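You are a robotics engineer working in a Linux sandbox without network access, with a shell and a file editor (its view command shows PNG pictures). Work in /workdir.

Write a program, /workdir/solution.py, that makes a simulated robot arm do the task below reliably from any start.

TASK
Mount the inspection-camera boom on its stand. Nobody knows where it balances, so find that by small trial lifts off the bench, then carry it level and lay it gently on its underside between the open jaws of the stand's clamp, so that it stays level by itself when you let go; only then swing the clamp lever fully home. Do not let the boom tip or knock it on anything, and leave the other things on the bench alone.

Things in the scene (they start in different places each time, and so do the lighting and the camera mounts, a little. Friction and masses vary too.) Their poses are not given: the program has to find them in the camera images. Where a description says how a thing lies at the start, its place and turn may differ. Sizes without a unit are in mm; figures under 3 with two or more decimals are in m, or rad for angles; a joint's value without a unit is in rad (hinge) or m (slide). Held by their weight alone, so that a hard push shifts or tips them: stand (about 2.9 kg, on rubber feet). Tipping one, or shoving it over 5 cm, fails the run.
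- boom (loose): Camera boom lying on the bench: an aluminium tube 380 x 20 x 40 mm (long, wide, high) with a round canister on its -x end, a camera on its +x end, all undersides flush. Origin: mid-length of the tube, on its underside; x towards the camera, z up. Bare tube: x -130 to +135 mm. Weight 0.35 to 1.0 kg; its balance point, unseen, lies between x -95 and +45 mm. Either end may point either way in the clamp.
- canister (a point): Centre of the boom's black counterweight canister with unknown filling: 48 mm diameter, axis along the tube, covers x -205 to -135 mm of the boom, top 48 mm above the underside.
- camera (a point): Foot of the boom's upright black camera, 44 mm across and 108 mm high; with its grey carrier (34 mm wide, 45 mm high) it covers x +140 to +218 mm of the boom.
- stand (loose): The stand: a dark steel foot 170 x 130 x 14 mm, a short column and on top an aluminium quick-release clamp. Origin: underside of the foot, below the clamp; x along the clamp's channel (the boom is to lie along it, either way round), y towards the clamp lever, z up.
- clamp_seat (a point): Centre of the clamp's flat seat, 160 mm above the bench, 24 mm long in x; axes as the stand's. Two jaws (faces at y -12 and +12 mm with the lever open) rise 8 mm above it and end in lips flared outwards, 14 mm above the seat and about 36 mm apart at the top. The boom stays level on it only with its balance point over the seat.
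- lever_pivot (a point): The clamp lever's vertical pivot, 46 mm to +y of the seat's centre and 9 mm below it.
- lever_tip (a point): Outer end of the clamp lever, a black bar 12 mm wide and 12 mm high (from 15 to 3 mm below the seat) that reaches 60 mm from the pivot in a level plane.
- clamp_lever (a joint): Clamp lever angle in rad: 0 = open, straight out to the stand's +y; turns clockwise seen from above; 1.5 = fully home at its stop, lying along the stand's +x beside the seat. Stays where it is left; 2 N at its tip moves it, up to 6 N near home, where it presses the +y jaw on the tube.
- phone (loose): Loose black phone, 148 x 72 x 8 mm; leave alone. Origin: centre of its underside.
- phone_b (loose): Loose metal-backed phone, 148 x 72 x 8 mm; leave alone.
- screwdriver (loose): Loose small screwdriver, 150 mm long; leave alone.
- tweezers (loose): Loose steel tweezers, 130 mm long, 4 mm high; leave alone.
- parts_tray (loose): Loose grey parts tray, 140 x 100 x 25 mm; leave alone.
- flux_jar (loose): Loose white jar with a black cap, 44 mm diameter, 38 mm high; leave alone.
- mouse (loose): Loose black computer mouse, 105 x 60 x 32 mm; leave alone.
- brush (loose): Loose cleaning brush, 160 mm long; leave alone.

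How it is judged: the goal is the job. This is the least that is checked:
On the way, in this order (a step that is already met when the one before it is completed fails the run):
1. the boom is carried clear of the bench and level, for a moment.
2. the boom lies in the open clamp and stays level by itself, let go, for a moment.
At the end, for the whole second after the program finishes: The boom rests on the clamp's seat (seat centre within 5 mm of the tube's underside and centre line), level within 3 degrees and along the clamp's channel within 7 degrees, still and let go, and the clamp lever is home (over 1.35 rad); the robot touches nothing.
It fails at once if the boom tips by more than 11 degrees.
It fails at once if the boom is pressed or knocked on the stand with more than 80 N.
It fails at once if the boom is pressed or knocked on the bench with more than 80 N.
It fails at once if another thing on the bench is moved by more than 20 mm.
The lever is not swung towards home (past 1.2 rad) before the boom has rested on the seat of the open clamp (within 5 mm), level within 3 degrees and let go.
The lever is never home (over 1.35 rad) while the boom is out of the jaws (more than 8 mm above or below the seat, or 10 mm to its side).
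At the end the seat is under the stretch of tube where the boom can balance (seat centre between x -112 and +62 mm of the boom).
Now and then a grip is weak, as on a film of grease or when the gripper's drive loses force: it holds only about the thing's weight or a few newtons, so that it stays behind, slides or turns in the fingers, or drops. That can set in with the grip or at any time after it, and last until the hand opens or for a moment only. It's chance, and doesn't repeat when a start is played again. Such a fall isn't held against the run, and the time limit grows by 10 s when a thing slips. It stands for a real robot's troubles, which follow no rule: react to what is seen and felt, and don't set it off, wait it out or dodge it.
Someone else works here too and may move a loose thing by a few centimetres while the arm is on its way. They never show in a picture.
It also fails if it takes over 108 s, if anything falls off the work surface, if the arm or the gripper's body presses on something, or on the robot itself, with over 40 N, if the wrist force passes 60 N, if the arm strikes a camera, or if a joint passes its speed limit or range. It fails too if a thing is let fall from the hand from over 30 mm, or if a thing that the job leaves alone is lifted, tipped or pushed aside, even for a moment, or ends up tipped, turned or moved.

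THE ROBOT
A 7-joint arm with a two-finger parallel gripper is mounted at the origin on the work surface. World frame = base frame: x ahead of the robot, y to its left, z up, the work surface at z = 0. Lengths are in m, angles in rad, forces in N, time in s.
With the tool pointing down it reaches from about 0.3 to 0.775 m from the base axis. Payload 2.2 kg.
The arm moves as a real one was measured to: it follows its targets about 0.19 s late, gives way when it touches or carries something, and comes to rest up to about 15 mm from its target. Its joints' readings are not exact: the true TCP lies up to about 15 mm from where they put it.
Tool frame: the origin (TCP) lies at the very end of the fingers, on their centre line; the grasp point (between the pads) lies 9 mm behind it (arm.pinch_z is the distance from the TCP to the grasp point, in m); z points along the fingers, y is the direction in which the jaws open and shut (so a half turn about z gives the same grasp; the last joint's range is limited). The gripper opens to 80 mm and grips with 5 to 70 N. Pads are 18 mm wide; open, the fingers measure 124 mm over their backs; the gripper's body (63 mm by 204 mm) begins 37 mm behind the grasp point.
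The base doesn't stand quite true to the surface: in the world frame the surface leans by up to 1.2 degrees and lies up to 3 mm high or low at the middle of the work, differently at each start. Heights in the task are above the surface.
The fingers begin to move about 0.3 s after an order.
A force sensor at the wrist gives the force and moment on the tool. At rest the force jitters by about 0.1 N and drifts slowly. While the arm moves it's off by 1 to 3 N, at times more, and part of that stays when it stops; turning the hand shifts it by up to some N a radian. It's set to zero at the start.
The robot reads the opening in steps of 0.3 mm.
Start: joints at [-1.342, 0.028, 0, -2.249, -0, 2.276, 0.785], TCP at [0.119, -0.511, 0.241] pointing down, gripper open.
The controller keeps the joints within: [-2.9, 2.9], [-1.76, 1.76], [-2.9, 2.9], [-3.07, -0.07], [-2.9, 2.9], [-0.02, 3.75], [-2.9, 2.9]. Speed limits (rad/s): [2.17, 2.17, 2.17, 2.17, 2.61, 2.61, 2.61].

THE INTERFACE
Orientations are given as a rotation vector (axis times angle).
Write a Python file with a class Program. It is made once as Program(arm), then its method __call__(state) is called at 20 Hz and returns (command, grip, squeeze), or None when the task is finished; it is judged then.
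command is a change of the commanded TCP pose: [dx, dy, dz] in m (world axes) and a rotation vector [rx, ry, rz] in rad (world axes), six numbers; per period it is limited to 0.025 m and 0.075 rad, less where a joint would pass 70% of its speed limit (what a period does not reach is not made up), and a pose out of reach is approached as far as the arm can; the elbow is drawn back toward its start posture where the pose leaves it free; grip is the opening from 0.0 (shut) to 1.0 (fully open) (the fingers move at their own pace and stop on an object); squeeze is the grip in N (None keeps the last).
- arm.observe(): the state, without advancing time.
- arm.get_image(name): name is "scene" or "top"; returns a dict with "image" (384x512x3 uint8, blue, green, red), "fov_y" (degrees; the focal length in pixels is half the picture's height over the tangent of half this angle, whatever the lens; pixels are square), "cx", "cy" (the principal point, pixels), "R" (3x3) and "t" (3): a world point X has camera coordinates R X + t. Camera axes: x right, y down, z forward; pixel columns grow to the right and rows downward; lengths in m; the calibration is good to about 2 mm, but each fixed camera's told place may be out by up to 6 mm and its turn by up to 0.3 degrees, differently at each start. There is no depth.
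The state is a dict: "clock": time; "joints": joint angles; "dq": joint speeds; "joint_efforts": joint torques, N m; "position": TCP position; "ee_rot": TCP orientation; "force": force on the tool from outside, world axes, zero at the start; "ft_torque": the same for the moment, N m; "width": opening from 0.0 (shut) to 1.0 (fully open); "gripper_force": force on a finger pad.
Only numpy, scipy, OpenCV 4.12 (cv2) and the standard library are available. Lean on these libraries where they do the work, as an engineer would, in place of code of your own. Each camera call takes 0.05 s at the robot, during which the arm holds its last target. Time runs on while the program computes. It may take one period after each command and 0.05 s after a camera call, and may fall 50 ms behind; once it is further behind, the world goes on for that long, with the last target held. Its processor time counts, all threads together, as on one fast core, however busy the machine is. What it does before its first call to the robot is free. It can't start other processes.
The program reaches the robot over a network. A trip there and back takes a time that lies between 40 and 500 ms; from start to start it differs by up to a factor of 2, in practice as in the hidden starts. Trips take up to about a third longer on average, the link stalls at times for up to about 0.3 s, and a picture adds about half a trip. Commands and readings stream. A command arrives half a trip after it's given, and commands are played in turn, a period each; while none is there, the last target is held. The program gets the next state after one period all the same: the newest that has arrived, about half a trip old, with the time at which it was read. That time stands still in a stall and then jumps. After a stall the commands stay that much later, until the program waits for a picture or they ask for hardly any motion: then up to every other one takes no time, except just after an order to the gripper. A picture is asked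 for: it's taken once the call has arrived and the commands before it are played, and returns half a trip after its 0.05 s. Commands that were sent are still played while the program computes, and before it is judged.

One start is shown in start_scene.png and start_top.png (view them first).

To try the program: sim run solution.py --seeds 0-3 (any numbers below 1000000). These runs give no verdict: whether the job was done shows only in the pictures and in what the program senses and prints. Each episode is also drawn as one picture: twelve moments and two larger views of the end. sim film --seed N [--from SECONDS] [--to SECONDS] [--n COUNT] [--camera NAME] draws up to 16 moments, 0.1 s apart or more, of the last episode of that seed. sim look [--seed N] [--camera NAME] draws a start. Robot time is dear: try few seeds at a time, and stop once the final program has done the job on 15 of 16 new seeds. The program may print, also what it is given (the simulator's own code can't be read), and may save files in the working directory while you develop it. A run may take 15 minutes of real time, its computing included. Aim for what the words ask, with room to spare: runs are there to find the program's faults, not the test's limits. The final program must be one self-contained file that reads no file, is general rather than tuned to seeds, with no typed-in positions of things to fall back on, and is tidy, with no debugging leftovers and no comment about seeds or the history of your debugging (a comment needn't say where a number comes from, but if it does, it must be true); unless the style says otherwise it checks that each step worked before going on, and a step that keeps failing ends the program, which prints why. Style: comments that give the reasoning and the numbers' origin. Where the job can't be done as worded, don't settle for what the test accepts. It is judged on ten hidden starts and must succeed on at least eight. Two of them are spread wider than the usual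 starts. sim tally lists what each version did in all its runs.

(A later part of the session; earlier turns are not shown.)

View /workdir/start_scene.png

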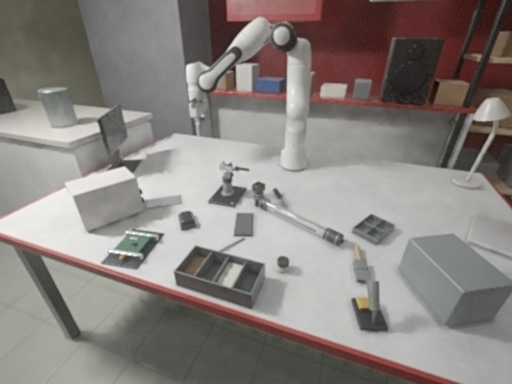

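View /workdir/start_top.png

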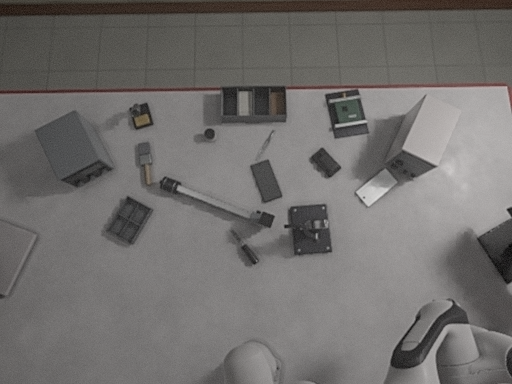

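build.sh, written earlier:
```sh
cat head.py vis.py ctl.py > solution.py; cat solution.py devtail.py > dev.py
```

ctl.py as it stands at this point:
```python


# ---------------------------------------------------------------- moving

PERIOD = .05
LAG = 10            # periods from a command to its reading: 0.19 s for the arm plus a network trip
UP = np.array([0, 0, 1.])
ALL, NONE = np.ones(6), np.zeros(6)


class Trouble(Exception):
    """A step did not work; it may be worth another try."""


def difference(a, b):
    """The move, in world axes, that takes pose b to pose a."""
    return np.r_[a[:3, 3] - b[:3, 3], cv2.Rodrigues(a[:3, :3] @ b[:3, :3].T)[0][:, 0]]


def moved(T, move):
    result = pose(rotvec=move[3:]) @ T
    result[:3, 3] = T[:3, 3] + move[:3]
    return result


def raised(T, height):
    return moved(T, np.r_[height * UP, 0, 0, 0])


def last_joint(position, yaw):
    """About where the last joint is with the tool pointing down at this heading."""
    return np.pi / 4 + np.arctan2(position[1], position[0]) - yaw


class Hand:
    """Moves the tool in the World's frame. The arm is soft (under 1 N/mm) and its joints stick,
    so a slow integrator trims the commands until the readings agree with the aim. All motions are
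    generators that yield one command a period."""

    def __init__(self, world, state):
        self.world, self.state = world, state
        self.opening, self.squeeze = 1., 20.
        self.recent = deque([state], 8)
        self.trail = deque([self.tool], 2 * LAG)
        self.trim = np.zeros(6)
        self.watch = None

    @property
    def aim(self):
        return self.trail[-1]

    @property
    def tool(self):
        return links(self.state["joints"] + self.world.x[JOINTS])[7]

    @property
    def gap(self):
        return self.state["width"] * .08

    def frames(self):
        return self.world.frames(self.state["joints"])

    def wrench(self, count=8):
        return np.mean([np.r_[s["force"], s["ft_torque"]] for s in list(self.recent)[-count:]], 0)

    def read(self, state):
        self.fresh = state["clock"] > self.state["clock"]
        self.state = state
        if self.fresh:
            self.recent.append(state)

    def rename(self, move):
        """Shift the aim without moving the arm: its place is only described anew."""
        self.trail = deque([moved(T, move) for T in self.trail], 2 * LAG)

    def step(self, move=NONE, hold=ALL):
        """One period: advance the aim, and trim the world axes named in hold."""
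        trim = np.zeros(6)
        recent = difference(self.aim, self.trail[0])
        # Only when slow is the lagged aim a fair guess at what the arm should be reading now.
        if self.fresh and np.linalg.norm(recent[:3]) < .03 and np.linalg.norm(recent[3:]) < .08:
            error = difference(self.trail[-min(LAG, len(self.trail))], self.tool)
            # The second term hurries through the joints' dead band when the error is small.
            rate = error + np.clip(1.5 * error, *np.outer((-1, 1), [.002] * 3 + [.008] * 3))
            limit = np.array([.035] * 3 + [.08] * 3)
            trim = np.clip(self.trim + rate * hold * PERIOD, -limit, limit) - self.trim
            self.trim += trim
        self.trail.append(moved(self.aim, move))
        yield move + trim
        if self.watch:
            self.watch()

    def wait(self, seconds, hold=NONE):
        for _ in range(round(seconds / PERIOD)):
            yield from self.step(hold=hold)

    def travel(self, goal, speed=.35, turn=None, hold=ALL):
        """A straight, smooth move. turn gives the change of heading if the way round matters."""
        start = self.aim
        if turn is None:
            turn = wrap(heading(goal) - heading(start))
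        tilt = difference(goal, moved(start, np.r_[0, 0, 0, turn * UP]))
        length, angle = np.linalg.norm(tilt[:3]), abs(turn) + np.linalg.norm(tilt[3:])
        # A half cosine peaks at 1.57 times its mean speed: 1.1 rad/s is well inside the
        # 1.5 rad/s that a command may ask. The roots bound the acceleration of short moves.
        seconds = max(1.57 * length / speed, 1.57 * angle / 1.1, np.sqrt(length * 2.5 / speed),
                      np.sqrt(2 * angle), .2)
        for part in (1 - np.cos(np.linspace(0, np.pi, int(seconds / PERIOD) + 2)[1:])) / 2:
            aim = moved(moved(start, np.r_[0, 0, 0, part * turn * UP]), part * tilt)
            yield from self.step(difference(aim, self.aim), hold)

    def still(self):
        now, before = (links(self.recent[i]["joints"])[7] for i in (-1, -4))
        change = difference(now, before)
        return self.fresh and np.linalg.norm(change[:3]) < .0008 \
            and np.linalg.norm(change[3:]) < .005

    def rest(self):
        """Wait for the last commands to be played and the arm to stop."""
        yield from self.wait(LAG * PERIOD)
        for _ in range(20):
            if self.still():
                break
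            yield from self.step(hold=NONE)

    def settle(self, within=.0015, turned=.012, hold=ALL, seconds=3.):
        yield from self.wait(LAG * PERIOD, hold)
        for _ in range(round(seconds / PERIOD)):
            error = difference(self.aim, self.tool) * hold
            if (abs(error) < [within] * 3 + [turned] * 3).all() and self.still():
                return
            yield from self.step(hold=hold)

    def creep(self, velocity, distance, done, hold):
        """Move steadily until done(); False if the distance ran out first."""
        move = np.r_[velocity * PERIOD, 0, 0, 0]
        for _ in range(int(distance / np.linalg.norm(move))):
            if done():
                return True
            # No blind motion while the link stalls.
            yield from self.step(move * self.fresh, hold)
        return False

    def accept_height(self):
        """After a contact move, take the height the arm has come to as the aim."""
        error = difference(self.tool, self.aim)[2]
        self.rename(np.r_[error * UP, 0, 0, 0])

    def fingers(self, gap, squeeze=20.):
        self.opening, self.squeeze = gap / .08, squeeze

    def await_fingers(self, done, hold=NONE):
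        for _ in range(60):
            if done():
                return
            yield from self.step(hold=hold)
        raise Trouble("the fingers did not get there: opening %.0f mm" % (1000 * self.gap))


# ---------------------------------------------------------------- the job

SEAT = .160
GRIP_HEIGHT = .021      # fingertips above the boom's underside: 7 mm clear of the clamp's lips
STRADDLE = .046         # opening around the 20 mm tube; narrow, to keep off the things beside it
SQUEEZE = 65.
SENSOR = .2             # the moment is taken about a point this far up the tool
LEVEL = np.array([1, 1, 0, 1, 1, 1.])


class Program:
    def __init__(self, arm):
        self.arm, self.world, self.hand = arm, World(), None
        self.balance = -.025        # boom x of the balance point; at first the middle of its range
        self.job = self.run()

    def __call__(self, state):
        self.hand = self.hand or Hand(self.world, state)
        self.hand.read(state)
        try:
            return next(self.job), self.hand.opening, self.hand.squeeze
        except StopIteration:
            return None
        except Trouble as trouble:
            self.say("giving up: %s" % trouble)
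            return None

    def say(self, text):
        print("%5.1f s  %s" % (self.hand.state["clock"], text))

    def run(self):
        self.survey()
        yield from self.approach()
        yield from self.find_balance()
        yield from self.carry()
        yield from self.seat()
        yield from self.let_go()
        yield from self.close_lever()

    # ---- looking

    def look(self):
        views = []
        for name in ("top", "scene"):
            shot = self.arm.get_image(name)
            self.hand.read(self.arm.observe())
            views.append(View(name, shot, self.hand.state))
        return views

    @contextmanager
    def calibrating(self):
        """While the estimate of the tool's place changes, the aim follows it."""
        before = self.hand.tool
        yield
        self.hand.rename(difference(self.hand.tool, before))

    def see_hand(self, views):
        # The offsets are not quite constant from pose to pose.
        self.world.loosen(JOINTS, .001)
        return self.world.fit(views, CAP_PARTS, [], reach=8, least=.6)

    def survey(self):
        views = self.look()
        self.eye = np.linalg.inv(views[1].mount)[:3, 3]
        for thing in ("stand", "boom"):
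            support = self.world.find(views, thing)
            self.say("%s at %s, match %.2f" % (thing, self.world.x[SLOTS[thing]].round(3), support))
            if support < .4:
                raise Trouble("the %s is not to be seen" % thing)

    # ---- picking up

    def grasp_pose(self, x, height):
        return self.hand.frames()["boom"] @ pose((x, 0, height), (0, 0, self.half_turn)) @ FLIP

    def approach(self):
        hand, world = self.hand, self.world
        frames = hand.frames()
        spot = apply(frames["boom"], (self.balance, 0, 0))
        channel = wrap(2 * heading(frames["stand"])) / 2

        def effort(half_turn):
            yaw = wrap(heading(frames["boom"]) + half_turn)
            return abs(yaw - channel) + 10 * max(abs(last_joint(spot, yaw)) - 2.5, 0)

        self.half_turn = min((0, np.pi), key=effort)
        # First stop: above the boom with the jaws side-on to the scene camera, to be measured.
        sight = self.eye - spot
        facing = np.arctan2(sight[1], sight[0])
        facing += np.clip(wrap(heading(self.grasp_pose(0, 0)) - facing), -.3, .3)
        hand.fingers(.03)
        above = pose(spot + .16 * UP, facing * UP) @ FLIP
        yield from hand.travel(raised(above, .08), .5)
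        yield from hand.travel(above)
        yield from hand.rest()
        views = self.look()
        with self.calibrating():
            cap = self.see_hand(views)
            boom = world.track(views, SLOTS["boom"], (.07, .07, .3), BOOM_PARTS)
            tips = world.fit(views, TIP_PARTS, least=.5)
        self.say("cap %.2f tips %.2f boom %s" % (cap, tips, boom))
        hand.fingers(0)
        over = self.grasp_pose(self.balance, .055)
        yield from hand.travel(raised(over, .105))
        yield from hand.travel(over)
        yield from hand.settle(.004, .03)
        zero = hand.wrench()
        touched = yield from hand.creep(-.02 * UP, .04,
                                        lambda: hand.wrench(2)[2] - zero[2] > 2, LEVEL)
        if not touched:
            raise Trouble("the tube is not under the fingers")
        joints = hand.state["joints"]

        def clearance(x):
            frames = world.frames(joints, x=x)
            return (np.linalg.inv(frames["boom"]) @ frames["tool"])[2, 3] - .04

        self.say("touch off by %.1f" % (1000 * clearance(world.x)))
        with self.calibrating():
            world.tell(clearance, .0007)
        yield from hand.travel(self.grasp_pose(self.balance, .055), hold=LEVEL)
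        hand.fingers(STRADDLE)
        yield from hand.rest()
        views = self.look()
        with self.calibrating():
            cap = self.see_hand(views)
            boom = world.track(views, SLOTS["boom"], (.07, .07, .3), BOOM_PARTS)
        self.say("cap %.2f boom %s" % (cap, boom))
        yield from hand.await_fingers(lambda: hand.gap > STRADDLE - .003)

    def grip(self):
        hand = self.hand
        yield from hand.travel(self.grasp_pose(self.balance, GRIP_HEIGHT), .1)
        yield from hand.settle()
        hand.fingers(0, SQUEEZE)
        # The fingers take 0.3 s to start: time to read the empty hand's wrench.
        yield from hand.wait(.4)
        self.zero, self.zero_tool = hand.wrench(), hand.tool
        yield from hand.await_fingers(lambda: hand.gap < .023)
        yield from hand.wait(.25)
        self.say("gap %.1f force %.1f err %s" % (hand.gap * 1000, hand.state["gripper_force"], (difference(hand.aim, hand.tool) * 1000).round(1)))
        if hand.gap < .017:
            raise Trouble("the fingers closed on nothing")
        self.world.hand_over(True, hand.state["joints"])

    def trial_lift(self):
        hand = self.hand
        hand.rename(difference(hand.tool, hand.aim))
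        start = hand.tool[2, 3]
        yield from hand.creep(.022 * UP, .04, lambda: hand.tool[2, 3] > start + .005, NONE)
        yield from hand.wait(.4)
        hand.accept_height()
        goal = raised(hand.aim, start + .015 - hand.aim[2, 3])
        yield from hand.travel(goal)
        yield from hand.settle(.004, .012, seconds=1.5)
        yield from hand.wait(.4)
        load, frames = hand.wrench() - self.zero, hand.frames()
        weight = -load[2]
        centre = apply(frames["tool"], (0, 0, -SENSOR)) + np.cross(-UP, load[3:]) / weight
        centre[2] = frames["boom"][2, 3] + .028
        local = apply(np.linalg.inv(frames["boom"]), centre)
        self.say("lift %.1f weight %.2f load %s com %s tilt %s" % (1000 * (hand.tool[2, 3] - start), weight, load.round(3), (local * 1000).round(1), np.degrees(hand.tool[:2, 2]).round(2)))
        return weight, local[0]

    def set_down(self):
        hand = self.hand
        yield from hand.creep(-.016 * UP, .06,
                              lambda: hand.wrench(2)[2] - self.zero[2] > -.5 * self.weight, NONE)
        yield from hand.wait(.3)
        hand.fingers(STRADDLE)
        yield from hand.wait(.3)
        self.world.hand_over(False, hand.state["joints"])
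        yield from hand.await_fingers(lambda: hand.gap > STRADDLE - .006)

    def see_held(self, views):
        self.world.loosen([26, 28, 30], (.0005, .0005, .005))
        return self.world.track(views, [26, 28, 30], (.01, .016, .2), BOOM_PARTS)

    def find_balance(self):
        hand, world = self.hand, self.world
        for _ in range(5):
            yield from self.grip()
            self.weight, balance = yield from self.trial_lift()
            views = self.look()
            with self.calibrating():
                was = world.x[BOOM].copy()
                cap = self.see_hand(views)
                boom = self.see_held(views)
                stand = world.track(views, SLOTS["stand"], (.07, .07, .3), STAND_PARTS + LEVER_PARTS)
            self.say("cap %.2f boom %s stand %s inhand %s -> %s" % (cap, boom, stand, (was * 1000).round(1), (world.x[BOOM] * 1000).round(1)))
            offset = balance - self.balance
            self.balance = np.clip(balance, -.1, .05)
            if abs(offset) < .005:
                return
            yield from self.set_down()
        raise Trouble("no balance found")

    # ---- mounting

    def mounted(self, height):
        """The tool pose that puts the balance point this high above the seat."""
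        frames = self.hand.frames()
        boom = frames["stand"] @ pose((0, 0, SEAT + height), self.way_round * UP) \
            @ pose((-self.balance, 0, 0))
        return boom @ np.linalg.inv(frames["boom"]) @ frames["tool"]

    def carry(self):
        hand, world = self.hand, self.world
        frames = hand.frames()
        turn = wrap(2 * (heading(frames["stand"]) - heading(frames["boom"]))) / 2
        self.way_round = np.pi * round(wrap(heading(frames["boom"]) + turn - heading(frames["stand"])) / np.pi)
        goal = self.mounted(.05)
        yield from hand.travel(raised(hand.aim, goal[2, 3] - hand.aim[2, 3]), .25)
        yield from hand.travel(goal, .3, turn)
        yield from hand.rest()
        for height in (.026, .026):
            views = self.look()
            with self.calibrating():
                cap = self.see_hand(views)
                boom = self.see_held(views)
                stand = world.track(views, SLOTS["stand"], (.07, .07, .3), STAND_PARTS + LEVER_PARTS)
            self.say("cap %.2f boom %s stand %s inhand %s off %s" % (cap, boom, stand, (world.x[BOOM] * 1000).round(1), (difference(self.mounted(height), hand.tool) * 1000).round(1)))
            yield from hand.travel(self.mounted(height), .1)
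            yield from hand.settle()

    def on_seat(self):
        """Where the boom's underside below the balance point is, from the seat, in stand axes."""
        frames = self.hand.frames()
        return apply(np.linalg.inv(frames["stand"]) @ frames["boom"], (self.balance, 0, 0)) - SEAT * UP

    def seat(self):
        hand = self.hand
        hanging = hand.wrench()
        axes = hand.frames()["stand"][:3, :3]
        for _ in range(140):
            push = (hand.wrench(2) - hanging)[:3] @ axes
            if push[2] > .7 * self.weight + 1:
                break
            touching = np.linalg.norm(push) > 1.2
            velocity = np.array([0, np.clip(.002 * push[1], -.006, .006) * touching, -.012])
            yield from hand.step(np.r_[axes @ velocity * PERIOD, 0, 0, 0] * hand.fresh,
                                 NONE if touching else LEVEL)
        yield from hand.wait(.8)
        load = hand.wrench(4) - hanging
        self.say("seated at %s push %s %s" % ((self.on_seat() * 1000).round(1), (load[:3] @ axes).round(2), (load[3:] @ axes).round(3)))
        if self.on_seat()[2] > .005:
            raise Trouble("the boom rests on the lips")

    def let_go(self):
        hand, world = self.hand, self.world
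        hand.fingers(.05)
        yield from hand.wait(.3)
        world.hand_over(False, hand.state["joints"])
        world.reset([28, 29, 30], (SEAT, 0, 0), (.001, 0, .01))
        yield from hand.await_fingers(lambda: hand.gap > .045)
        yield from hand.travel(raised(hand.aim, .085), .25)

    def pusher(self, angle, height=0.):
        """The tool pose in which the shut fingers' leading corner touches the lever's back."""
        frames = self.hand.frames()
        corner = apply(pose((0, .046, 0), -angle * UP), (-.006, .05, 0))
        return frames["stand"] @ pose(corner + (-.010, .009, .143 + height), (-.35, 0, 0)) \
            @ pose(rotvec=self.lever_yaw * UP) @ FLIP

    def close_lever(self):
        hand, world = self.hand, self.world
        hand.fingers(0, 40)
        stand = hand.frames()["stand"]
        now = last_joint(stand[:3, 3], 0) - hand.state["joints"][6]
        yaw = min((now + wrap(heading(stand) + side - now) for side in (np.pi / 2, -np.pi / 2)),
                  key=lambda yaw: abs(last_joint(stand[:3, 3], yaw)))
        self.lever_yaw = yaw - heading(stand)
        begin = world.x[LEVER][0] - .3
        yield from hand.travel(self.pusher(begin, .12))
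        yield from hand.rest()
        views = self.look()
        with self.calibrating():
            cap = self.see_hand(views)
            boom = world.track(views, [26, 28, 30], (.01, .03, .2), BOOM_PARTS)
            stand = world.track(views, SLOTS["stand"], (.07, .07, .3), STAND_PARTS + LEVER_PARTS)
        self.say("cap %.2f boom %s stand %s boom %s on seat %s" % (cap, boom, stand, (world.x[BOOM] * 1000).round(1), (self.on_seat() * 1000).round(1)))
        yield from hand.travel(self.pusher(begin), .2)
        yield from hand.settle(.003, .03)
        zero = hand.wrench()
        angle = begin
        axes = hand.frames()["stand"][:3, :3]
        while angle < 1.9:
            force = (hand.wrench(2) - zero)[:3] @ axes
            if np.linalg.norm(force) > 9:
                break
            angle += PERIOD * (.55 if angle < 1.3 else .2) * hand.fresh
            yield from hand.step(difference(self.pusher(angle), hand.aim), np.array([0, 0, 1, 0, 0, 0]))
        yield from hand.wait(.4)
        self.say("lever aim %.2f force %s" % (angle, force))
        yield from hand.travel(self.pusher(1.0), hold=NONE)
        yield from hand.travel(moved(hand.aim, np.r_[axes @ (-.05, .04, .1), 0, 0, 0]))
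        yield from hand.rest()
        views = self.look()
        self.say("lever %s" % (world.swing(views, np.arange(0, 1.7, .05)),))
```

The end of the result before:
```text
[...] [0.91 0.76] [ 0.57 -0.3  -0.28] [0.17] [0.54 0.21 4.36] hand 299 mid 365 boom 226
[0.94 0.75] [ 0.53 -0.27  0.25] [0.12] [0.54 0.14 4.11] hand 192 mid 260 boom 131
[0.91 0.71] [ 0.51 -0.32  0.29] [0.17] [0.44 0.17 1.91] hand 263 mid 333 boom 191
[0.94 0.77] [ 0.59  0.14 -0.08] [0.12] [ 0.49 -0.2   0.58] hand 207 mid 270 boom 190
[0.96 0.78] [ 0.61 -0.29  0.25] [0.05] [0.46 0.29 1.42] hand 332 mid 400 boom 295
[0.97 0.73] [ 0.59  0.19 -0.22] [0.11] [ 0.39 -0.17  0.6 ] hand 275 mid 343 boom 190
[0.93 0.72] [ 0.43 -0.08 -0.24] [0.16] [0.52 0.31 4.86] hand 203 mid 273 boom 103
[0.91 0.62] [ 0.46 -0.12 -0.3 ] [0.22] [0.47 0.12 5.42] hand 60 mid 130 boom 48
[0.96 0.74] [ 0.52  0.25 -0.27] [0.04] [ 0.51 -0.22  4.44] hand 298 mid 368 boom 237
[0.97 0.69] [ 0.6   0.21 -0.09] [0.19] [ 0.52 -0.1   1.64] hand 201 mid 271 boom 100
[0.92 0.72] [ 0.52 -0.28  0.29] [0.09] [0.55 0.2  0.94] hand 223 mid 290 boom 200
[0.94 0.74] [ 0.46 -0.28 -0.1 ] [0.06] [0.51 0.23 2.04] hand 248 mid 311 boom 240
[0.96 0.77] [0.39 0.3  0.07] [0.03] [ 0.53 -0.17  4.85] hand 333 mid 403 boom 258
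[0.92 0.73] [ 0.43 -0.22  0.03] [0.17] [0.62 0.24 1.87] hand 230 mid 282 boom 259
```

```bash
cd /workdir; cat > ctl.py <<'E'


# ---------------------------------------------------------------- moving

PERIOD = .05
LAG = 10            # periods from a command to its reading: 0.19 s for the arm plus a network trip
UP = np.array([0, 0, 1.])
# Which directions of the pose are held on the aim.
ALL, NONE, BUT_HEIGHT = np.eye(6), np.zeros((6, 6)), np.diag([1, 1, 0, 1, 1, 1.])
# A spring model of the arm, fitted to logged moves: stiffness at the tool (N/m, N m/rad) and in
# the joints (N m/rad), and most of the joints' friction (N m). Joints 1, 3 and 5 are left out of
# the last, as they keep turning by themselves while the elbow is drawn back.
TOOL_STIFFNESS = np.diag([300.] * 3 + [10.] * 3)
JOINT_STIFFNESS = np.diag([35, 26, 43, 22, 30, 22, 8.7])
FRICTION = np.array([0, .6, 0, .65, 0, .65, .22])


class Trouble(Exception):
    """A step did not work."""


class Lost(Trouble):
    """The boom is not where it should be, and has to be looked for afresh."""


def difference(a, b):
    """The move, in world axes, that takes pose b to pose a."""
    return np.r_[a[:3, 3] - b[:3, 3], cv2.Rodrigues(a[:3, :3] @ b[:3, :3].T)[0][:, 0]]


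def moved(T, move):
    result = pose(rotvec=move[3:]) @ T
    result[:3, 3] = T[:3, 3] + move[:3]
    return result


def shifted(T, offset):
    return pose(offset) @ T


def last_joint(position, yaw):
    """About where the last joint is with the tool pointing down at this heading."""
    return np.pi / 4 + np.arctan2(position[1], position[0]) - yaw


class Hand:
    """Moves the tool in the World's frame. The arm is soft (about 0.7 N/mm) and its joints stick,
    so each command carries an allowance for friction and load, and a slow integrator trims what
    is left. All motions are generators that yield one command a period."""

    def __init__(self, world, state):
        self.world, self.state, self.fresh = world, state, True
        self.opening, self.squeeze = 1., 20.
        self.recent = deque([state] * 4, 8)
        self.trail = deque([self.tool], 2 * LAG)    # the latest aims
        self.trim, self.allowance = np.zeros(6), np.zeros(6)
        self.sense = np.zeros(7)                    # which way each joint last went, -1 to 1
        self.load = 0.                              # weight carried, N
        self.watch = None                           # called after every period

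    @property
    def aim(self):
        return self.trail[-1]

    @property
    def tool(self):
        return links(self.state["joints"] + self.world.x[JOINTS])[7]

    @property
    def gap(self):
        return self.state["width"] * .08

    def frames(self):
        return self.world.frames(self.state["joints"])

    def wrench(self, count=8):
        return np.mean([np.r_[s["force"], s["ft_torque"]] for s in list(self.recent)[-count:]], 0)

    def read(self, state):
        self.fresh = state["clock"] > self.state["clock"]
        self.state = state
        if self.fresh:
            self.recent.append(state)

    def rename(self, move):
        """Shift the aim without moving the arm: its place is only described anew."""
        self.trail = deque([moved(T, move) for T in self.trail], 2 * LAG)

    def stay(self):
        """Take the place the arm has come to as the aim."""
        self.trail, self.trim = deque([self.tool], 2 * LAG), np.zeros(6)

    def allow(self, move):
        """The change in how far the command must lead the arm against friction and load."""
        f = links(self.state["joints"])
        axes, origins = np.array(f[:7])[:, :3, 2], np.array(f[:7])[:, :3, 3]
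        J = np.c_[np.cross(axes, f[7][:3, 3] - origins), axes].T
        self.sense = np.clip(self.sense + np.linalg.lstsq(J, move)[0] / .004, -1, 1)
        lead = J @ np.linalg.solve(J.T @ TOOL_STIFFNESS @ J + JOINT_STIFFNESS,
                                   FRICTION * self.sense + J[2] * self.load)
        most = np.array([.002] * 3 + [.008] * 3)
        change = (lead - self.allowance) / max(1, *abs(lead - self.allowance) / most)
        self.allowance += change
        return change

    def step(self, move=np.zeros(6), hold=ALL):
        """One period: advance the aim, and trim the directions that are held."""
        trim = np.zeros(6)
        recent = difference(self.aim, self.trail[0])
        # Only when slow is the lagged aim a fair guess at what the arm should be reading now.
        if self.fresh and np.linalg.norm(recent[:3]) < .03 and np.linalg.norm(recent[3:]) < .08:
            error = hold @ difference(self.trail[-min(LAG, len(self.trail))], self.tool)
            # The second term hurries through the joints' dead band when the error is small.
            hurry, most = np.repeat((.0015, .006), 3), np.repeat((.03, .08), 3)
            rate = error + np.clip(error, -hurry, hurry)
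            trim = np.clip(self.trim + rate * PERIOD, -most, most) - self.trim
            self.trim += trim
        self.trail.append(moved(self.aim, move))
        yield move + trim + self.allow(move)
        if self.watch:
            self.watch()

    def wait(self, seconds, hold=NONE):
        for _ in range(round(seconds / PERIOD)):
            yield from self.step(hold=hold)

    def travel(self, goal, speed=.35, turn=None, hold=ALL):
        """A straight, smooth move. turn gives the change of heading if the way round matters."""
        start = self.aim
        if turn is None:
            turn = wrap(heading(goal) - heading(start))
        rest = difference(goal, moved(start, np.r_[0, 0, 0, turn * UP]))
        length, angle = np.linalg.norm(rest[:3]), abs(turn) + np.linalg.norm(rest[3:])
        # A half cosine peaks at 1.57 times its mean speed: 1.1 rad/s is well inside the
        # 1.5 rad/s that a command may ask. The roots bound the acceleration of short moves.
        seconds = max(1.57 * length / speed, 1.57 * angle / 1.1, np.sqrt(length * 2.5 / speed),
                      np.sqrt(2 * angle), .2)
        # Stepping the lagged comparison through a brisk move would only wind the trim up.
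        for part in (1 - np.cos(np.linspace(0, np.pi, int(seconds / PERIOD) + 2)[1:])) / 2:
            aim = moved(moved(start, np.r_[0, 0, 0, part * turn * UP]), part * rest)
            yield from self.step(difference(aim, self.aim), hold if length < .02 else NONE)

    def still(self):
        change = difference(*(links(self.recent[i]["joints"])[7] for i in (-1, -4)))
        return self.fresh and np.linalg.norm(change[:3]) < .0008 \
            and np.linalg.norm(change[3:]) < .005

    def rest(self):
        """Wait for the last commands to be played and the arm to stop."""
        yield from self.wait(LAG * PERIOD)
        for _ in range(20):
            if self.still():
                break
            yield from self.step(hold=NONE)

    def settle(self, within=.002, turned=.015, seconds=3.):
        """Wait until the arm is still and on its aim; False if it does not get there."""
        yield from self.wait(LAG * PERIOD, ALL)
        for _ in range(round(seconds / PERIOD)):
            if (abs(difference(self.aim, self.tool)) < np.repeat((within, turned), 3)).all() \
                    and self.still():
                return True
            yield from self.step()
        return False

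    def creep(self, velocity, distance, done, hold):
        """Move steadily until done(); False if the distance ran out first."""
        move = np.r_[velocity * PERIOD, 0, 0, 0]
        while not done():
            if distance < 0:
                return False
            # No blind motion while the link stalls.
            distance -= np.linalg.norm(move) * self.fresh
            yield from self.step(move * self.fresh, hold)
        return True

    def fingers(self, gap, squeeze=None):
        self.opening, self.squeeze = gap / .08, squeeze or self.squeeze

    def await_fingers(self, done):
        for _ in range(60):
            if done():
                return
            yield from self.step(hold=NONE)
        raise Trouble("the fingers are stuck at an opening of %.0f mm" % (1000 * self.gap))


# ---------------------------------------------------------------- the job

SEAT = .160
TUBE_TOP = .040
GRIP_HEIGHT = .021      # fingertips above the boom's underside: 7 mm clear of the clamp's lips
STRADDLE = .048         # opening around the 20 mm tube; narrow, to keep off the things beside it
SQUEEZE = 65.           # near the most there is: the pads' twist friction keeps the boom level
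TRIAL_LIFT = .013       # should the boom pivot on an end, 100 mm off at least, it tips under 8 deg
# The wrist sensor, from logged readings: its moments are taken about the last joint's origin,
# include the tool's own weight as it leans (N m per rad), and follow the force's drift as if
# that acted a little way down the tool (m).
SENSOR = (0, 0, -.2192)
TOOL_MOMENT, DRIFT_ARM = 1.3, .04
MOVED = (.07, .07, .3)  # how far a thing that someone has moved is looked for: m, m, rad
SLID = [26, 28, 30]     # the coordinates in which the boom can slip: x, z, pitch


class Program:
    def __init__(self, arm):
        self.arm, self.world, self.hand = arm, World(), None
        self.balance = -.025        # boom x of the balance point; at first the middle of its range
        self.estimates = []         # of the balance point, one from each clean trial lift
        self.weight = 0.
        self.job = self.run()

    def __call__(self, state):
        self.hand = self.hand or Hand(self.world, state)
        self.hand.read(state)
        try:
            return next(self.job), self.hand.opening, self.hand.squeeze
        except StopIteration:
            return None
        except Trouble as trouble:
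            self.say("giving up: %s" % trouble)
            return None

    def say(self, text):
        print("%5.1f s  %s" % (self.hand.state["clock"], text))

    def run(self):
        self.parked = self.hand.aim
        self.survey(self.look())
        for _ in range(3):
            try:
                yield from self.approach()
                yield from self.find_balance()
                yield from self.carry()
                yield from self.seat()
                yield from self.let_go()
                break
            except Lost as lost:
                self.say(lost)
                if (yield from self.recover()):
                    break
        else:
            raise Trouble("the boom was lost three times")
        yield from self.close_lever()
        self.say("done")

    # ---- looking

    def look(self):
        views = []
        for name in ("top", "scene"):
            shot = self.arm.get_image(name)
            self.hand.read(self.arm.observe())
            views.append(View(name, shot, self.hand.state))
        return views

    @contextmanager
    def calibrating(self):
        """While the estimate of the tool's place changes, the aim follows it."""
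        before = self.hand.tool
        yield
        self.hand.rename(difference(self.hand.tool, before))

    def survey(self, views):
        self.eye = np.linalg.inv(views[1].mount)[:3, 3]
        for thing in ("stand", "boom"):
            support = self.world.find(views, thing)
            self.say("%s at %s, match %.2f" % (thing, self.world.x[SLOTS[thing]].round(3), support))
            if support < .45:
                raise Trouble("the %s is not to be seen standing on the bench" % thing)

    def update(self, tips=False, stand=False):
        """Take pictures and bring hand, boom and, if asked, stand up to date."""
        world, views = self.world, self.look()
        with self.calibrating():
            # The joints' offsets are not quite the same from pose to pose.
            world.loosen(JOINTS, .001)
            cap = world.fit(views, CAP_PARTS, [], reach=8, least=.6)
            st = tp = None
            if stand:
                st = world.track(views, SLOTS["stand"], MOVED, STAND_PARTS + LEVER_PARTS)
            if world.held:
                world.loosen(SLID, (.0005, .0005, .005))
                boom = world.track(views, SLID, (.01, .02, .2), BOOM_PARTS)
            else:
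                boom = world.track(views, SLOTS["boom"], MOVED, BOOM_PARTS)
            if tips:
                tp = world.fit(views, TIP_PARTS, least=.5)
        self.say("  cap %.2f tips %s boom %.2f %s stand %s  B %s" % (cap, tp, *boom, st and (round(float(st[0]),2),bool(st[1])), (1000 * world.x[BOOM]).round(1)))  #DBG
        return boom[0] > .3, not stand or st[0] > .4

    # ---- picking up

    def grasp_pose(self, height):
        return self.hand.frames()["boom"] \
            @ pose((self.balance, 0, height), self.half_turn * UP) @ FLIP

    def turn_to(self, goal):
        """The change of heading to a goal that keeps the last joint within its range."""
        now = last_joint(self.hand.aim[:3, 3], heading(self.hand.aim))
        return heading(goal) - heading(self.hand.aim) \
            + 2 * np.pi * (round(last_joint(goal[:3, 3], heading(goal)) / (2 * np.pi))
                           - round(now / (2 * np.pi)))

    def approach(self):
        """Bring the open fingers just above the tube, with the hand's place measured."""
        hand, world = self.hand, self.world
        frames = hand.frames()
        spot = apply(frames["boom"], (self.balance, 0, 0))
        channel = wrap(2 * heading(frames["stand"])) / 2

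        def effort(half_turn):
            yaw = wrap(heading(frames["boom"]) + half_turn)
            return abs(yaw - channel) + 10 * max(abs(last_joint(spot, yaw)) - 2.5, 0)

        self.half_turn = min((0, np.pi), key=effort)
        # First stop: above the boom, the jaws side-on to the scene camera so that it sees both
        # fingertips. At 160 mm the hand's body clears the stand whichever way it is turned.
        sight = self.eye - spot
        facing = np.arctan2(sight[1], sight[0])
        facing += np.clip(wrap(heading(self.grasp_pose(0)) - facing), -.3, .3)
        above = pose(spot + .16 * UP, facing * UP) @ FLIP
        hand.fingers(.03, 20)
        yield from hand.travel(shifted(above, .07 * UP), .5)
        yield from hand.travel(above)
        yield from hand.rest()
        if not self.update(tips=True, stand=True)[0]:
            raise Lost("the boom is no longer where it was seen")
        # Height is what the cameras tell worst, so feel for the top of the tube.
        hand.fingers(0)
        goal = self.grasp_pose(.16)
        yield from hand.travel(goal, turn=self.turn_to(goal))
        for _ in range(2):
            yield from hand.travel(self.grasp_pose(TUBE_TOP + .014))
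            yield from hand.settle(.004, .03)
            free = hand.wrench()[2]
            touched = yield from hand.creep(-.016 * UP, .035,
                                            lambda: hand.wrench(2)[2] > free + 1.5, BUT_HEIGHT)
            joints, before = hand.state["joints"], hand.frames()["boom"]
            yield from hand.travel(self.grasp_pose(TUBE_TOP + .014), hold=NONE)
            hand.fingers(STRADDLE * touched)
            yield from hand.rest()
            if not self.update()[0]:
                raise Lost("the boom is no longer where it was seen")
            if touched:
                break
        else:
            raise Lost("the tube is not under the fingers")

        def clearance(x):
            frames = world.frames(joints, x=x)
            return (np.linalg.inv(frames["boom"]) @ frames["tool"])[2, 3] - TUBE_TOP

        self.say("  touch off by %.1f" % (1000 * clearance(world.x)))  #DBG
        if abs(clearance(world.x)) < .008:
            with self.calibrating():
                world.tell(clearance, .0007)
        yield from hand.await_fingers(lambda: hand.gap > STRADDLE - .003)
        if np.linalg.norm(difference(self.grasp_pose(TUBE_TOP + .014), hand.tool)[:2]) > .006:
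            yield from hand.travel(self.grasp_pose(TUBE_TOP + .014), .1)
            yield from hand.settle(.004, .03)

    def grip(self):
        """Close on the tube at the supposed balance point."""
        hand = self.hand
        free = hand.wrench()

        def watch():
            if np.linalg.norm((hand.wrench(2) - free)[:3]) > 5:
                raise Lost("the fingers met something on the way to the tube")

        hand.watch = watch
        yield from hand.travel(self.grasp_pose(GRIP_HEIGHT), .1)
        yield from hand.settle()
        hand.watch = None
        hand.fingers(0, SQUEEZE)
        # The fingers take 0.3 s to start: time to read the empty hand's wrench.
        yield from hand.wait(.45)
        self.empty, self.empty_axis = hand.wrench(), hand.tool[:3, 2]
        yield from hand.await_fingers(lambda: hand.gap < .023)
        yield from hand.wait(.2)
        self.say("  gap %.1f force %.1f err %s" % (hand.gap * 1000, hand.state["gripper_force"], (difference(hand.aim, hand.tool) * 1000).round(1)))  #DBG
        if hand.gap < .017:
            raise Lost("the fingers closed on nothing")
        self.world.hand_over(True, hand.state["joints"])
        hand.stay()
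        self.picked_at = hand.aim

    def carried(self, count=3):
        return self.empty[2] - self.hand.wrench(count)[2]

    def trial_lift(self):
        """Lift a little. Returns the weight felt, the boom x at which it acts, and the heights of
        the boom's two ends above the bench."""
        hand = self.hand

        def take_up_weight():
            hand.load = np.clip(self.carried(), 0, 11)

        hand.watch = take_up_weight
        yield from hand.travel(shifted(hand.aim, TRIAL_LIFT * UP), .05, hold=NONE)
        yield from hand.wait(.7)
        yield from hand.settle(.003, .01, 2)
        hand.watch = None
        yield from hand.wait(.3)
        load = hand.wrench()
        if not self.update(stand=True)[0]:
            raise Lost("the boom is not to be seen in the hand")
        load, frames = (load + hand.wrench(2)) / 2 - self.empty, hand.frames()
        weight, axis = -load[2], frames["tool"][:3, 2]
        moment = load[3:] - TOOL_MOMENT * np.cross(axis - self.empty_axis, -UP) \
            - DRIFT_ARM * np.cross(axis, load[:3])
        plumb = apply(frames["tool"], SENSOR) + np.cross(moment, UP) / max(weight, 1)
        plumb[2] = frames["boom"][2, 3] + TUBE_TOP / 2
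        local = apply(np.linalg.inv(frames["boom"]), plumb)
        ends = apply(np.linalg.inv(frames["bench"]) @ frames["boom"], [(-.2, 0, 0), (.21, 0, 0)])
        self.say("weight %.2f load %s com %s tilt %s ends %s" % (weight, load.round(3), (local * 1000).round(1), np.degrees(axis - self.empty_axis).round(2), (ends[:, 2] * 1000).round(1)))  #DBG
        return weight, local[0], ends[:, 2]

    def set_down(self):
        hand = self.hand
        yield from hand.travel(shifted(self.picked_at, -.001 * UP), .04, hold=NONE)
        hand.load = 0
        yield from hand.wait(.7)
        if not (yield from hand.creep(-.01 * UP, .025, lambda: self.carried() < 1.5, NONE)):
            raise Trouble("the bench does not take the boom's weight")
        hand.fingers(STRADDLE)
        yield from hand.wait(.45)
        self.world.hand_over(False, hand.state["joints"])
        yield from hand.await_fingers(lambda: hand.gap > STRADDLE - .006)
        hand.stay()

    def find_balance(self):
        """Trial lifts until the boom hangs level from a grip at its balance point."""
        for _ in range(6):
            yield from self.grip()
            weight, x, ends = yield from self.trial_lift()
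            frames = self.hand.frames()
            _, _, depth = held_at = (np.linalg.inv(frames["boom"]) @ frames["tool"])[:3, 3]
            if weight < 2.5 or depth > GRIP_HEIGHT + .007:      # the lightest boom weighs 3.4 N
                self.say("the boom slid in the fingers")
            elif ends.min() < .002:
                # The bench bore a share of the moment, so the balance point is further that way.
                self.say("one end stayed on the bench")
                self.balance = x + .01 * np.sign(ends[0] - ends[1])
            else:
                self.weight = weight
                self.estimates.append(x)
                self.balance = np.mean(self.estimates[-2:])
                self.say("%.1f N, balance at %.0f mm, held at %.0f mm"
                         % (weight, 1000 * x, 1000 * held_at[0]))
                if abs(self.balance - held_at[0]) < .005:
                    return
            self.balance = np.clip(self.balance, -.1, .05)
            yield from self.set_down()
        raise Trouble("no balanced grip in six trial lifts")

    # ---- mounting

    def mounted(self, height):
        """The tool pose that puts the boom's balance point this high above the seat."""
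        frames = self.hand.frames()
        boom = frames["stand"] @ pose((0, 0, SEAT + height), self.way_round * UP) \
            @ pose((-self.balance, 0, 0))
        return boom @ np.linalg.inv(frames["boom"]) @ frames["tool"]

    def from_seat(self):
        """Where the boom's underside is below its balance point, from the seat, in stand axes."""
        frames = self.hand.frames()
        return apply(np.linalg.inv(frames["stand"]) @ frames["boom"], (self.balance, 0, 0)) \
            - SEAT * UP

    def watch_boom(self):
        if self.hand.gap < .016 or self.carried(8) < .3 * self.weight:
            raise Lost("the boom has left the hand")

    def choose_turn(self):
        """Of the two ways round, take the one with less turning, unless the last joint or the room
        between the boom's ends and the robot's base forbids it."""
        frames = self.hand.frames()
        part = np.linspace(0, 1, 12)
        path = frames["tool"][:2, 3] + np.outer(part, (frames["stand"] - frames["tool"])[:2, 3])
        nearest = wrap(2 * (heading(frames["stand"]) - heading(frames["boom"]))) / 2
        joint = self.hand.state["joints"][6] + last_joint(path[-1], 0) - last_joint(path[0], 0)

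        def effort(turn):
            yaws = heading(frames["boom"]) + part * turn
            room = min(np.linalg.norm(path + (end - self.balance) * np.c_[np.cos(yaws), np.sin(yaws)],
                                      axis=1).min() for end in (-.21, .22))
            return abs(turn) + 100 * max(.18 - room, 0) + 100 * max(abs(joint - turn) - 2.7, 0)

        turn = min(nearest + np.pi * np.arange(-1, 2), key=effort)
        self.way_round = np.pi * round((heading(frames["boom"]) + turn
                                        - heading(frames["stand"])) / np.pi)
        return turn

    def way_out(self):
        """The sideways step that leaves 50 mm between the rising boom and the clamp or lever."""
        frames = self.hand.frames()
        overhang = np.r_[apply(frames["lever"], np.linspace((0, 0, 0), (0, .06, 0), 4)),
                         apply(frames["stand"], [(0, -.03, SEAT), (-.045, 0, SEAT)])]
        points = apply(np.linalg.inv(frames["boom"]), overhang)[:, :2]
        away = np.clip(points, (-.21, 0), (.22, 0)) - points
        distance = np.linalg.norm(away, axis=1)
        step = away[distance.argmin()] / distance.min() * max(.024 + .05 - distance.min(), 0)
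        return frames["boom"][:3, :2] @ step

    def carry(self):
        hand = self.hand
        hand.watch = self.watch_boom
        aside = self.way_out()
        if aside.any():
            yield from hand.travel(shifted(hand.aim, .02 * UP), .2)
            yield from hand.travel(shifted(hand.aim, aside + .015 * UP), .2)
        turn = self.choose_turn()
        goal = self.mounted(.05)
        yield from hand.travel(shifted(hand.aim, (goal[2, 3] - hand.aim[2, 3]) * UP), .25)
        yield from hand.travel(goal, .3, turn)
        yield from hand.rest()

    def line_up(self):
        """Hover 12 mm over the lips, until fresh pictures agree that the boom is in line."""
        hand = self.hand
        hand.watch = self.watch_boom
        for _ in range(4):
            boom_seen, stand_seen = self.update(stand=True)
            if not stand_seen:
                raise Trouble("the stand is not to be seen under the boom")
            self.say("  from seat %s err %s" % ((self.from_seat() * 1000).round(1), (difference(self.mounted(.026), hand.tool) * 1000).round(1)))  #DBG
            error = difference(self.mounted(.026), hand.tool)
            if np.linalg.norm(error[:3]) < .005 and np.linalg.norm(error[3:]) < .035:
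                yield from hand.travel(self.mounted(.026), .1)
                return
            if np.linalg.norm(error[:2]) > .015:
                yield from hand.travel(self.mounted(max(self.from_seat()[2], .04)), .15)
            yield from hand.travel(self.mounted(.026), .1)
            yield from hand.settle()
        raise Trouble("the boom does not line up with the clamp")

    def seat(self):
        """Lower the boom between the jaws until the seat bears it."""
        hand = self.hand
        for _ in range(3):
            yield from self.line_up()
            hand.watch = None
            hanging, axes = hand.wrench(), hand.frames()["stand"][:3, :3]
            for _ in range(120):
                push = (hand.wrench(2) - hanging)[:3] @ axes
                if push[2] > (1.5 if self.from_seat()[2] < .004 else self.weight + 2):
                    break
                # Where a flared lip pushes the tube sideways, go with it.
                touching = np.linalg.norm(push) > 1.2
                velocity = axes @ (0, np.clip(.003 * push[1], -.006, .006) * touching, -.013)
                yield from hand.step(np.r_[velocity * PERIOD, 0, 0, 0] * hand.fresh,
                                     NONE if touching else BUT_HEIGHT)
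            # Hand the weight over to the seat, so that nothing jumps when the fingers open.
            hand.load = .4 * self.weight
            yield from hand.wait(.7)
            load = hand.wrench(4) - hanging
            self.say("  seated at %s push %s %s" % ((self.from_seat() * 1000).round(1), (load[:3] @ axes).round(2), (load[3:] @ axes).round(3)))  #DBG
            if self.from_seat()[2] < .004 and load[2] > .4 * self.weight and hand.gap > .016:
                return
            self.say("the boom did not reach the seat")
            hand.load = self.weight
            yield from hand.travel(self.mounted(.03), .08, hold=NONE)
            yield from hand.settle()
            self.watch_boom()
        raise Trouble("the boom does not go into the clamp")

    def let_go(self):
        hand, world = self.hand, self.world
        hand.fingers(STRADDLE)
        yield from hand.wait(.3)
        hand.load = 0
        world.hand_over(False, hand.state["joints"])
        yield from hand.await_fingers(lambda: hand.gap > STRADDLE - .006)
        hand.stay()
        # High enough for the hand to turn over the boom's camera.
        yield from hand.travel(shifted(hand.aim, .085 * UP), .25)
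        yield from hand.rest()
        if not self.is_mounted(self.look()):
            raise Lost("the boom did not stay level on the seat")

    def is_mounted(self, views):
        """Whether the pictures show the boom lying level in the clamp."""
        world = self.world
        x, y, yaw = world.x[STAND]
        yaw += self.way_round
        world.reset(BOOM, (x - self.balance * np.cos(yaw), y - self.balance * np.sin(yaw), SEAT,
                           0, 0, yaw), (.004, .004, .002, 0, .02, .03))
        with self.calibrating():
            support, _ = world.track(views, SLID, (0, .02, .2), BOOM_PARTS)
        self.say("  mounted %.2f %s pitch %.1f" % (support, (self.from_seat() * 1000).round(1), np.degrees(world.x[30])))  #DBG
        return support > .35 and abs(world.x[30]) < .05 and abs(self.from_seat()[2]) < .007

    def recover(self):
        """Clear the cameras' view and find the boom again. True if it lies in the clamp."""
        hand, world = self.hand, self.world
        near_seat = world.held and np.linalg.norm(self.from_seat()) < .06
        if world.held and hand.gap > .016 and self.carried() > 1.5:
            yield from self.set_down()
        hand.watch, hand.load, world.held = None, 0, False
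        hand.fingers(STRADDLE)
        yield from hand.rest()
        yield from hand.await_fingers(lambda: hand.gap > STRADDLE - .006)
        hand.stay()
        yield from hand.travel(shifted(hand.aim, max(.3 - hand.aim[2, 3], 0) * UP))
        if near_seat:
            yield from hand.rest()
            if self.is_mounted(self.look()):
                return True
        goal = shifted(self.parked, .06 * UP)
        yield from hand.travel(goal, .5, self.turn_to(goal))
        yield from hand.rest()
        world.reset(BOOM, 0, 0)
        with self.calibrating():
            self.survey(self.look())
        return False

    # ---- the lever

    def pusher(self, angle, height=0.):
        """The tool pose in which the shut fingers' leading corner is on the lever's back, 51 mm
        from the pivot. The hand's long side lies along the boom and leans 20 degrees away from it,
        which keeps its body 25 mm or more off the canister and the carrier's knob."""
        corner = apply(pose((0, .046, 0), -angle * UP), (-.006, .051, 0))
        return self.hand.frames()["stand"] \
            @ pose(corner + (-.010, .009, .142 + height), (-.35, 0, 0)) \
            @ pose(rotvec=self.lever_yaw * UP) @ FLIP

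    def pushed_to(self):
        """The lever angle that the fingers' place stands for."""
        frames = self.hand.frames()
        x, y, _ = (np.linalg.inv(frames["stand"]) @ frames["tool"])[:3, 3] - (-.010, .046 + .009, 0)
        return np.arctan2(x, y) + np.arcsin(.006 / np.hypot(x, y))

    def close_lever(self):
        hand, world = self.hand, self.world
        hand.fingers(0, 40)
        stand = hand.frames()["stand"]
        self.lever_yaw = min((np.pi / 2, -np.pi / 2), key=lambda side: abs(
            wrap(last_joint(stand[:3, 3], heading(stand) + side))))
        for _ in range(2):
            angle = world.x[LEVER][0] - .3
            goal = self.pusher(angle, .11)
            yield from hand.travel(goal, turn=self.turn_to(goal))
            yield from hand.travel(self.pusher(angle), .2)
            yield from hand.settle(.003, .03)
            free, force = hand.wrench(), 0
            while angle < 1.8 and force < 9:
                angle += PERIOD * (.5 if angle < 1.3 else .17) * hand.fresh
                yield from hand.step(difference(self.pusher(angle), hand.aim))
                force = np.linalg.norm((hand.wrench(2) - free)[:2])
            yield from hand.wait(.3)
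            reached = self.pushed_to()
            self.say("lever aim %.2f reached %.2f force %.1f" % (angle, reached, force))  #DBG
            axes = hand.frames()["stand"][:3, :3]
            yield from hand.travel(shifted(hand.aim, axes @ (0, .035, 0)), hold=NONE)
            yield from hand.travel(shifted(hand.aim, axes @ (-.04, .04, .11)))
            yield from hand.rest()
            views = self.look()
            self.say("lever %s" % (world.swing(views, np.arange(0, 1.7, .04)),))  #DBG
            self.is_mounted(views)
            break
E
sh build.sh; time sim run dev.py --seeds 1-2
```

```text
seed 1: ran (75.65 s, 2.43 s of it while the program computed)
  peaks (forces smoothed over 0.04 s; joint_speed as a share of its limit): {'wrist_N': 13.46, 'joint_speed': 0.56}
  printed:
    logs/r2140561_224.pkl
      0.9 s  stand at [ 0.416 -0.129 -0.051], match 0.85
      0.9 s  boom at [0.447 0.171 5.161], match 0.67
      7.3 s    cap 1.00 tips 0.9313161 boom 0.61 False stand (0.92, False)  B [ 448.6  168.9    0.     0.     0.  5161.9]
     14.8 s    cap 1.00 tips None boom 0.64 False stand None  B [ 448.9  168.8    0.     0.     0.  5162.4]
     14.8 s    touch off by 3.0
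     20.6 s    gap 19.6 force 64.8 err [-0.4 -0.3 -1.5 -8.1  8.9 -4. ]
     26.0 s    cap 1.00 tips None boom 0.68 False stand (0.92, False)  B [ 25.5   0.  -22.3  -0.4  -8.9  -0.2]
     26.0 s  weight 7.46 load [-1.350e-01  4.730e-01 -7.461e+00 -2.190e-01 -6.500e-02  3.000e-03] com [-54.7   1.2  19.8] tilt [0.4  0.32 0.  ] ends [11.1 12.6]
     26.0 s  7.5 N, balance at -55 mm, held at -25 mm
     33.0 s    gap 19.6 force 64.7 err [ 1.9  1.  -0.8  5.4 -7.3  8.6]
     38.5 s    cap 1.00 tips None boom 0.66 False stand (0.91, False)  B [ 54.5  -0.  -21.6  -0.    1.6   0.3]
     38.5 s  weight 7.58 load [-2.800e-02 -8.900e-02 -7.584e+00  2.800e-02 -3.000e-02  1.000e-03] com [-51.5   2.6  19.8] tilt [-0.38 -0.2   0.01] ends [12.9 13.1]
     38.5 s  7.6 N, balance at -51 mm, held at -55 mm
     44.5 s    cap 1.00 tips None boom 0.79 False stand (0.83, False)  B [ 56.9   0.1 -21.7  -0.2  -2.1   1. ]
     44.5 s    from seat [ 5.3 12.6 44.2] err [ -6.4 -11.5 -18.1 -32.2  -7.5 -13.5]
     50.0 s    cap 1.00 tips None boom 0.82 False stand (0.82, False)  B [ 57.3   0.1 -21.7   0.4  -3.5   1. ]
     50.0 s    from seat [-2.7 -0.2 27.9] err [ 2.9 -0.1 -1.9  6.6 10.5 -6. ]
     53.8 s    seated at [ 5.7 -1.3  1.3] push [-1.34  0.37  5.66] [-0.012  0.25  -0.005]
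     57.4 s    mounted 0.74 [ 5.2 -0.9  0.9] pitch -0.2
     70.2 s  lever aim 1.81 reached 1.60 force 8.5
     73.9 s  lever (np.float32(1.3359182), np.float64(1.2))
     73.9 s    mounted 0.71 [ 5.4 -3.8  0. ] pitch -0.4
     73.9 s  done
seed 2: ran (63.28 s, 2.11 s of it while the program computed)
  peaks (forces smoothed over 0.04 s; joint_speed as a share of its limit): {'wrist_N': 13.41, 'joint_speed': 0.44}; upsets: ['boom was moved 19 mm at 5.5 s']
  printed:
    logs/r2140561_604.pkl
      0.7 s  stand at [ 0.58   0.203 -0.26 ], match 0.93
      0.7 s  boom at [ 0.466 -0.115  0.525], match 0.76
      7.2 s    cap 0.98 tips 0.8877164 boom 0.78 True stand (0.95, False)  B [ 486.5 -126.1    0.     0.     0.   525.4]
     14.4 s    cap 0.99 tips None boom 0.74 False stand None  B [ 486.4 -126.2    0.     0.     0.   525.2]
     14.4 s    touch off by 2.5
     17.5 s    gap 19.6 force 64.8 err [-2.1  1.2  1.1  5.7 -1.7  0.6]
     20.9 s    cap 0.99 tips None boom 0.80 False stand (0.96, False)  B [ 23.8   0.  -19.7   0.9  -7.5  -0.4]
     20.9 s  weight 6.60 load [ 1.400e-02  1.050e-01 -6.597e+00  1.150e-01 -1.860e-01 -3.000e-03] com [-60.1  -1.9  21.2] tilt [ 0.23 -0.03  0.  ] ends [13.6 16. ]
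     20.9 s  6.6 N, balance at -60 mm, held at -24 mm
     26.8 s    gap 19.6 force 65.0 err [ 0.1 -0.2 -0.2  2.3  5.5 -6.9]
     30.0 s    cap 0.98 tips None boom 0.76 False stand (0.96, False)  B [ 59.9  -0.1 -21.4   0.9   3.   -0.8]
     30.0 s  weight 6.00 load [ 0.084  0.075 -5.999 -0.022 -0.007  0.   ] com [-61.1  -0.9  20.6] tilt [-0.34  0.22  0.  ] ends [15.2 13.8]
     30.0 s  6.0 N, balance at -61 mm, held at -60 mm
     35.7 s    cap 1.00 tips None boom 0.68 False stand (0.94, False)  B [ 56.1  -0.  -22.2  -0.1  19.7  -0.3]
     35.7 s    from seat [-5.4  4.4 50. ] err [  3.8  -4.9 -23.9 -19.5 -17.5  -0.5]
     38.1 s    cap 1.00 tips None boom 0.68 False stand (0.96, False)  B [ 55.5  -0.  -22.3  -1.1  23.   -0.3]
     38.1 s    from seat [-2.  -0.1 25.8] err [ 1.9 -0.2  0.2 -6.5 -5.1  5.5]
     41.7 s    seated at [ 1.4 -0.2 -0.1] push [-0.88 -0.32  7.94] [-0.054  0.32  -0.005]
     45.1 s    mounted 0.70 [1.1 0.5 0.9] pitch 0.0
     58.7 s  lever aim 1.80 reached 1.59 force 9.4
     61.7 s  lever (np.float32(1.9377406), np.float64(1.56))
     61.7 s    mounted 0.73 [ 1.7 -2.   0.2] pitch 0.0
     61.7 s  done
seed 1 drawn, picture: /workdir/pics/film_24_1.png
seed 2 drawn, picture: /workdir/pics/film_24_2.png
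2 run

real	0m46.313s
user	0m0.026s
sys	0m0.010s
```

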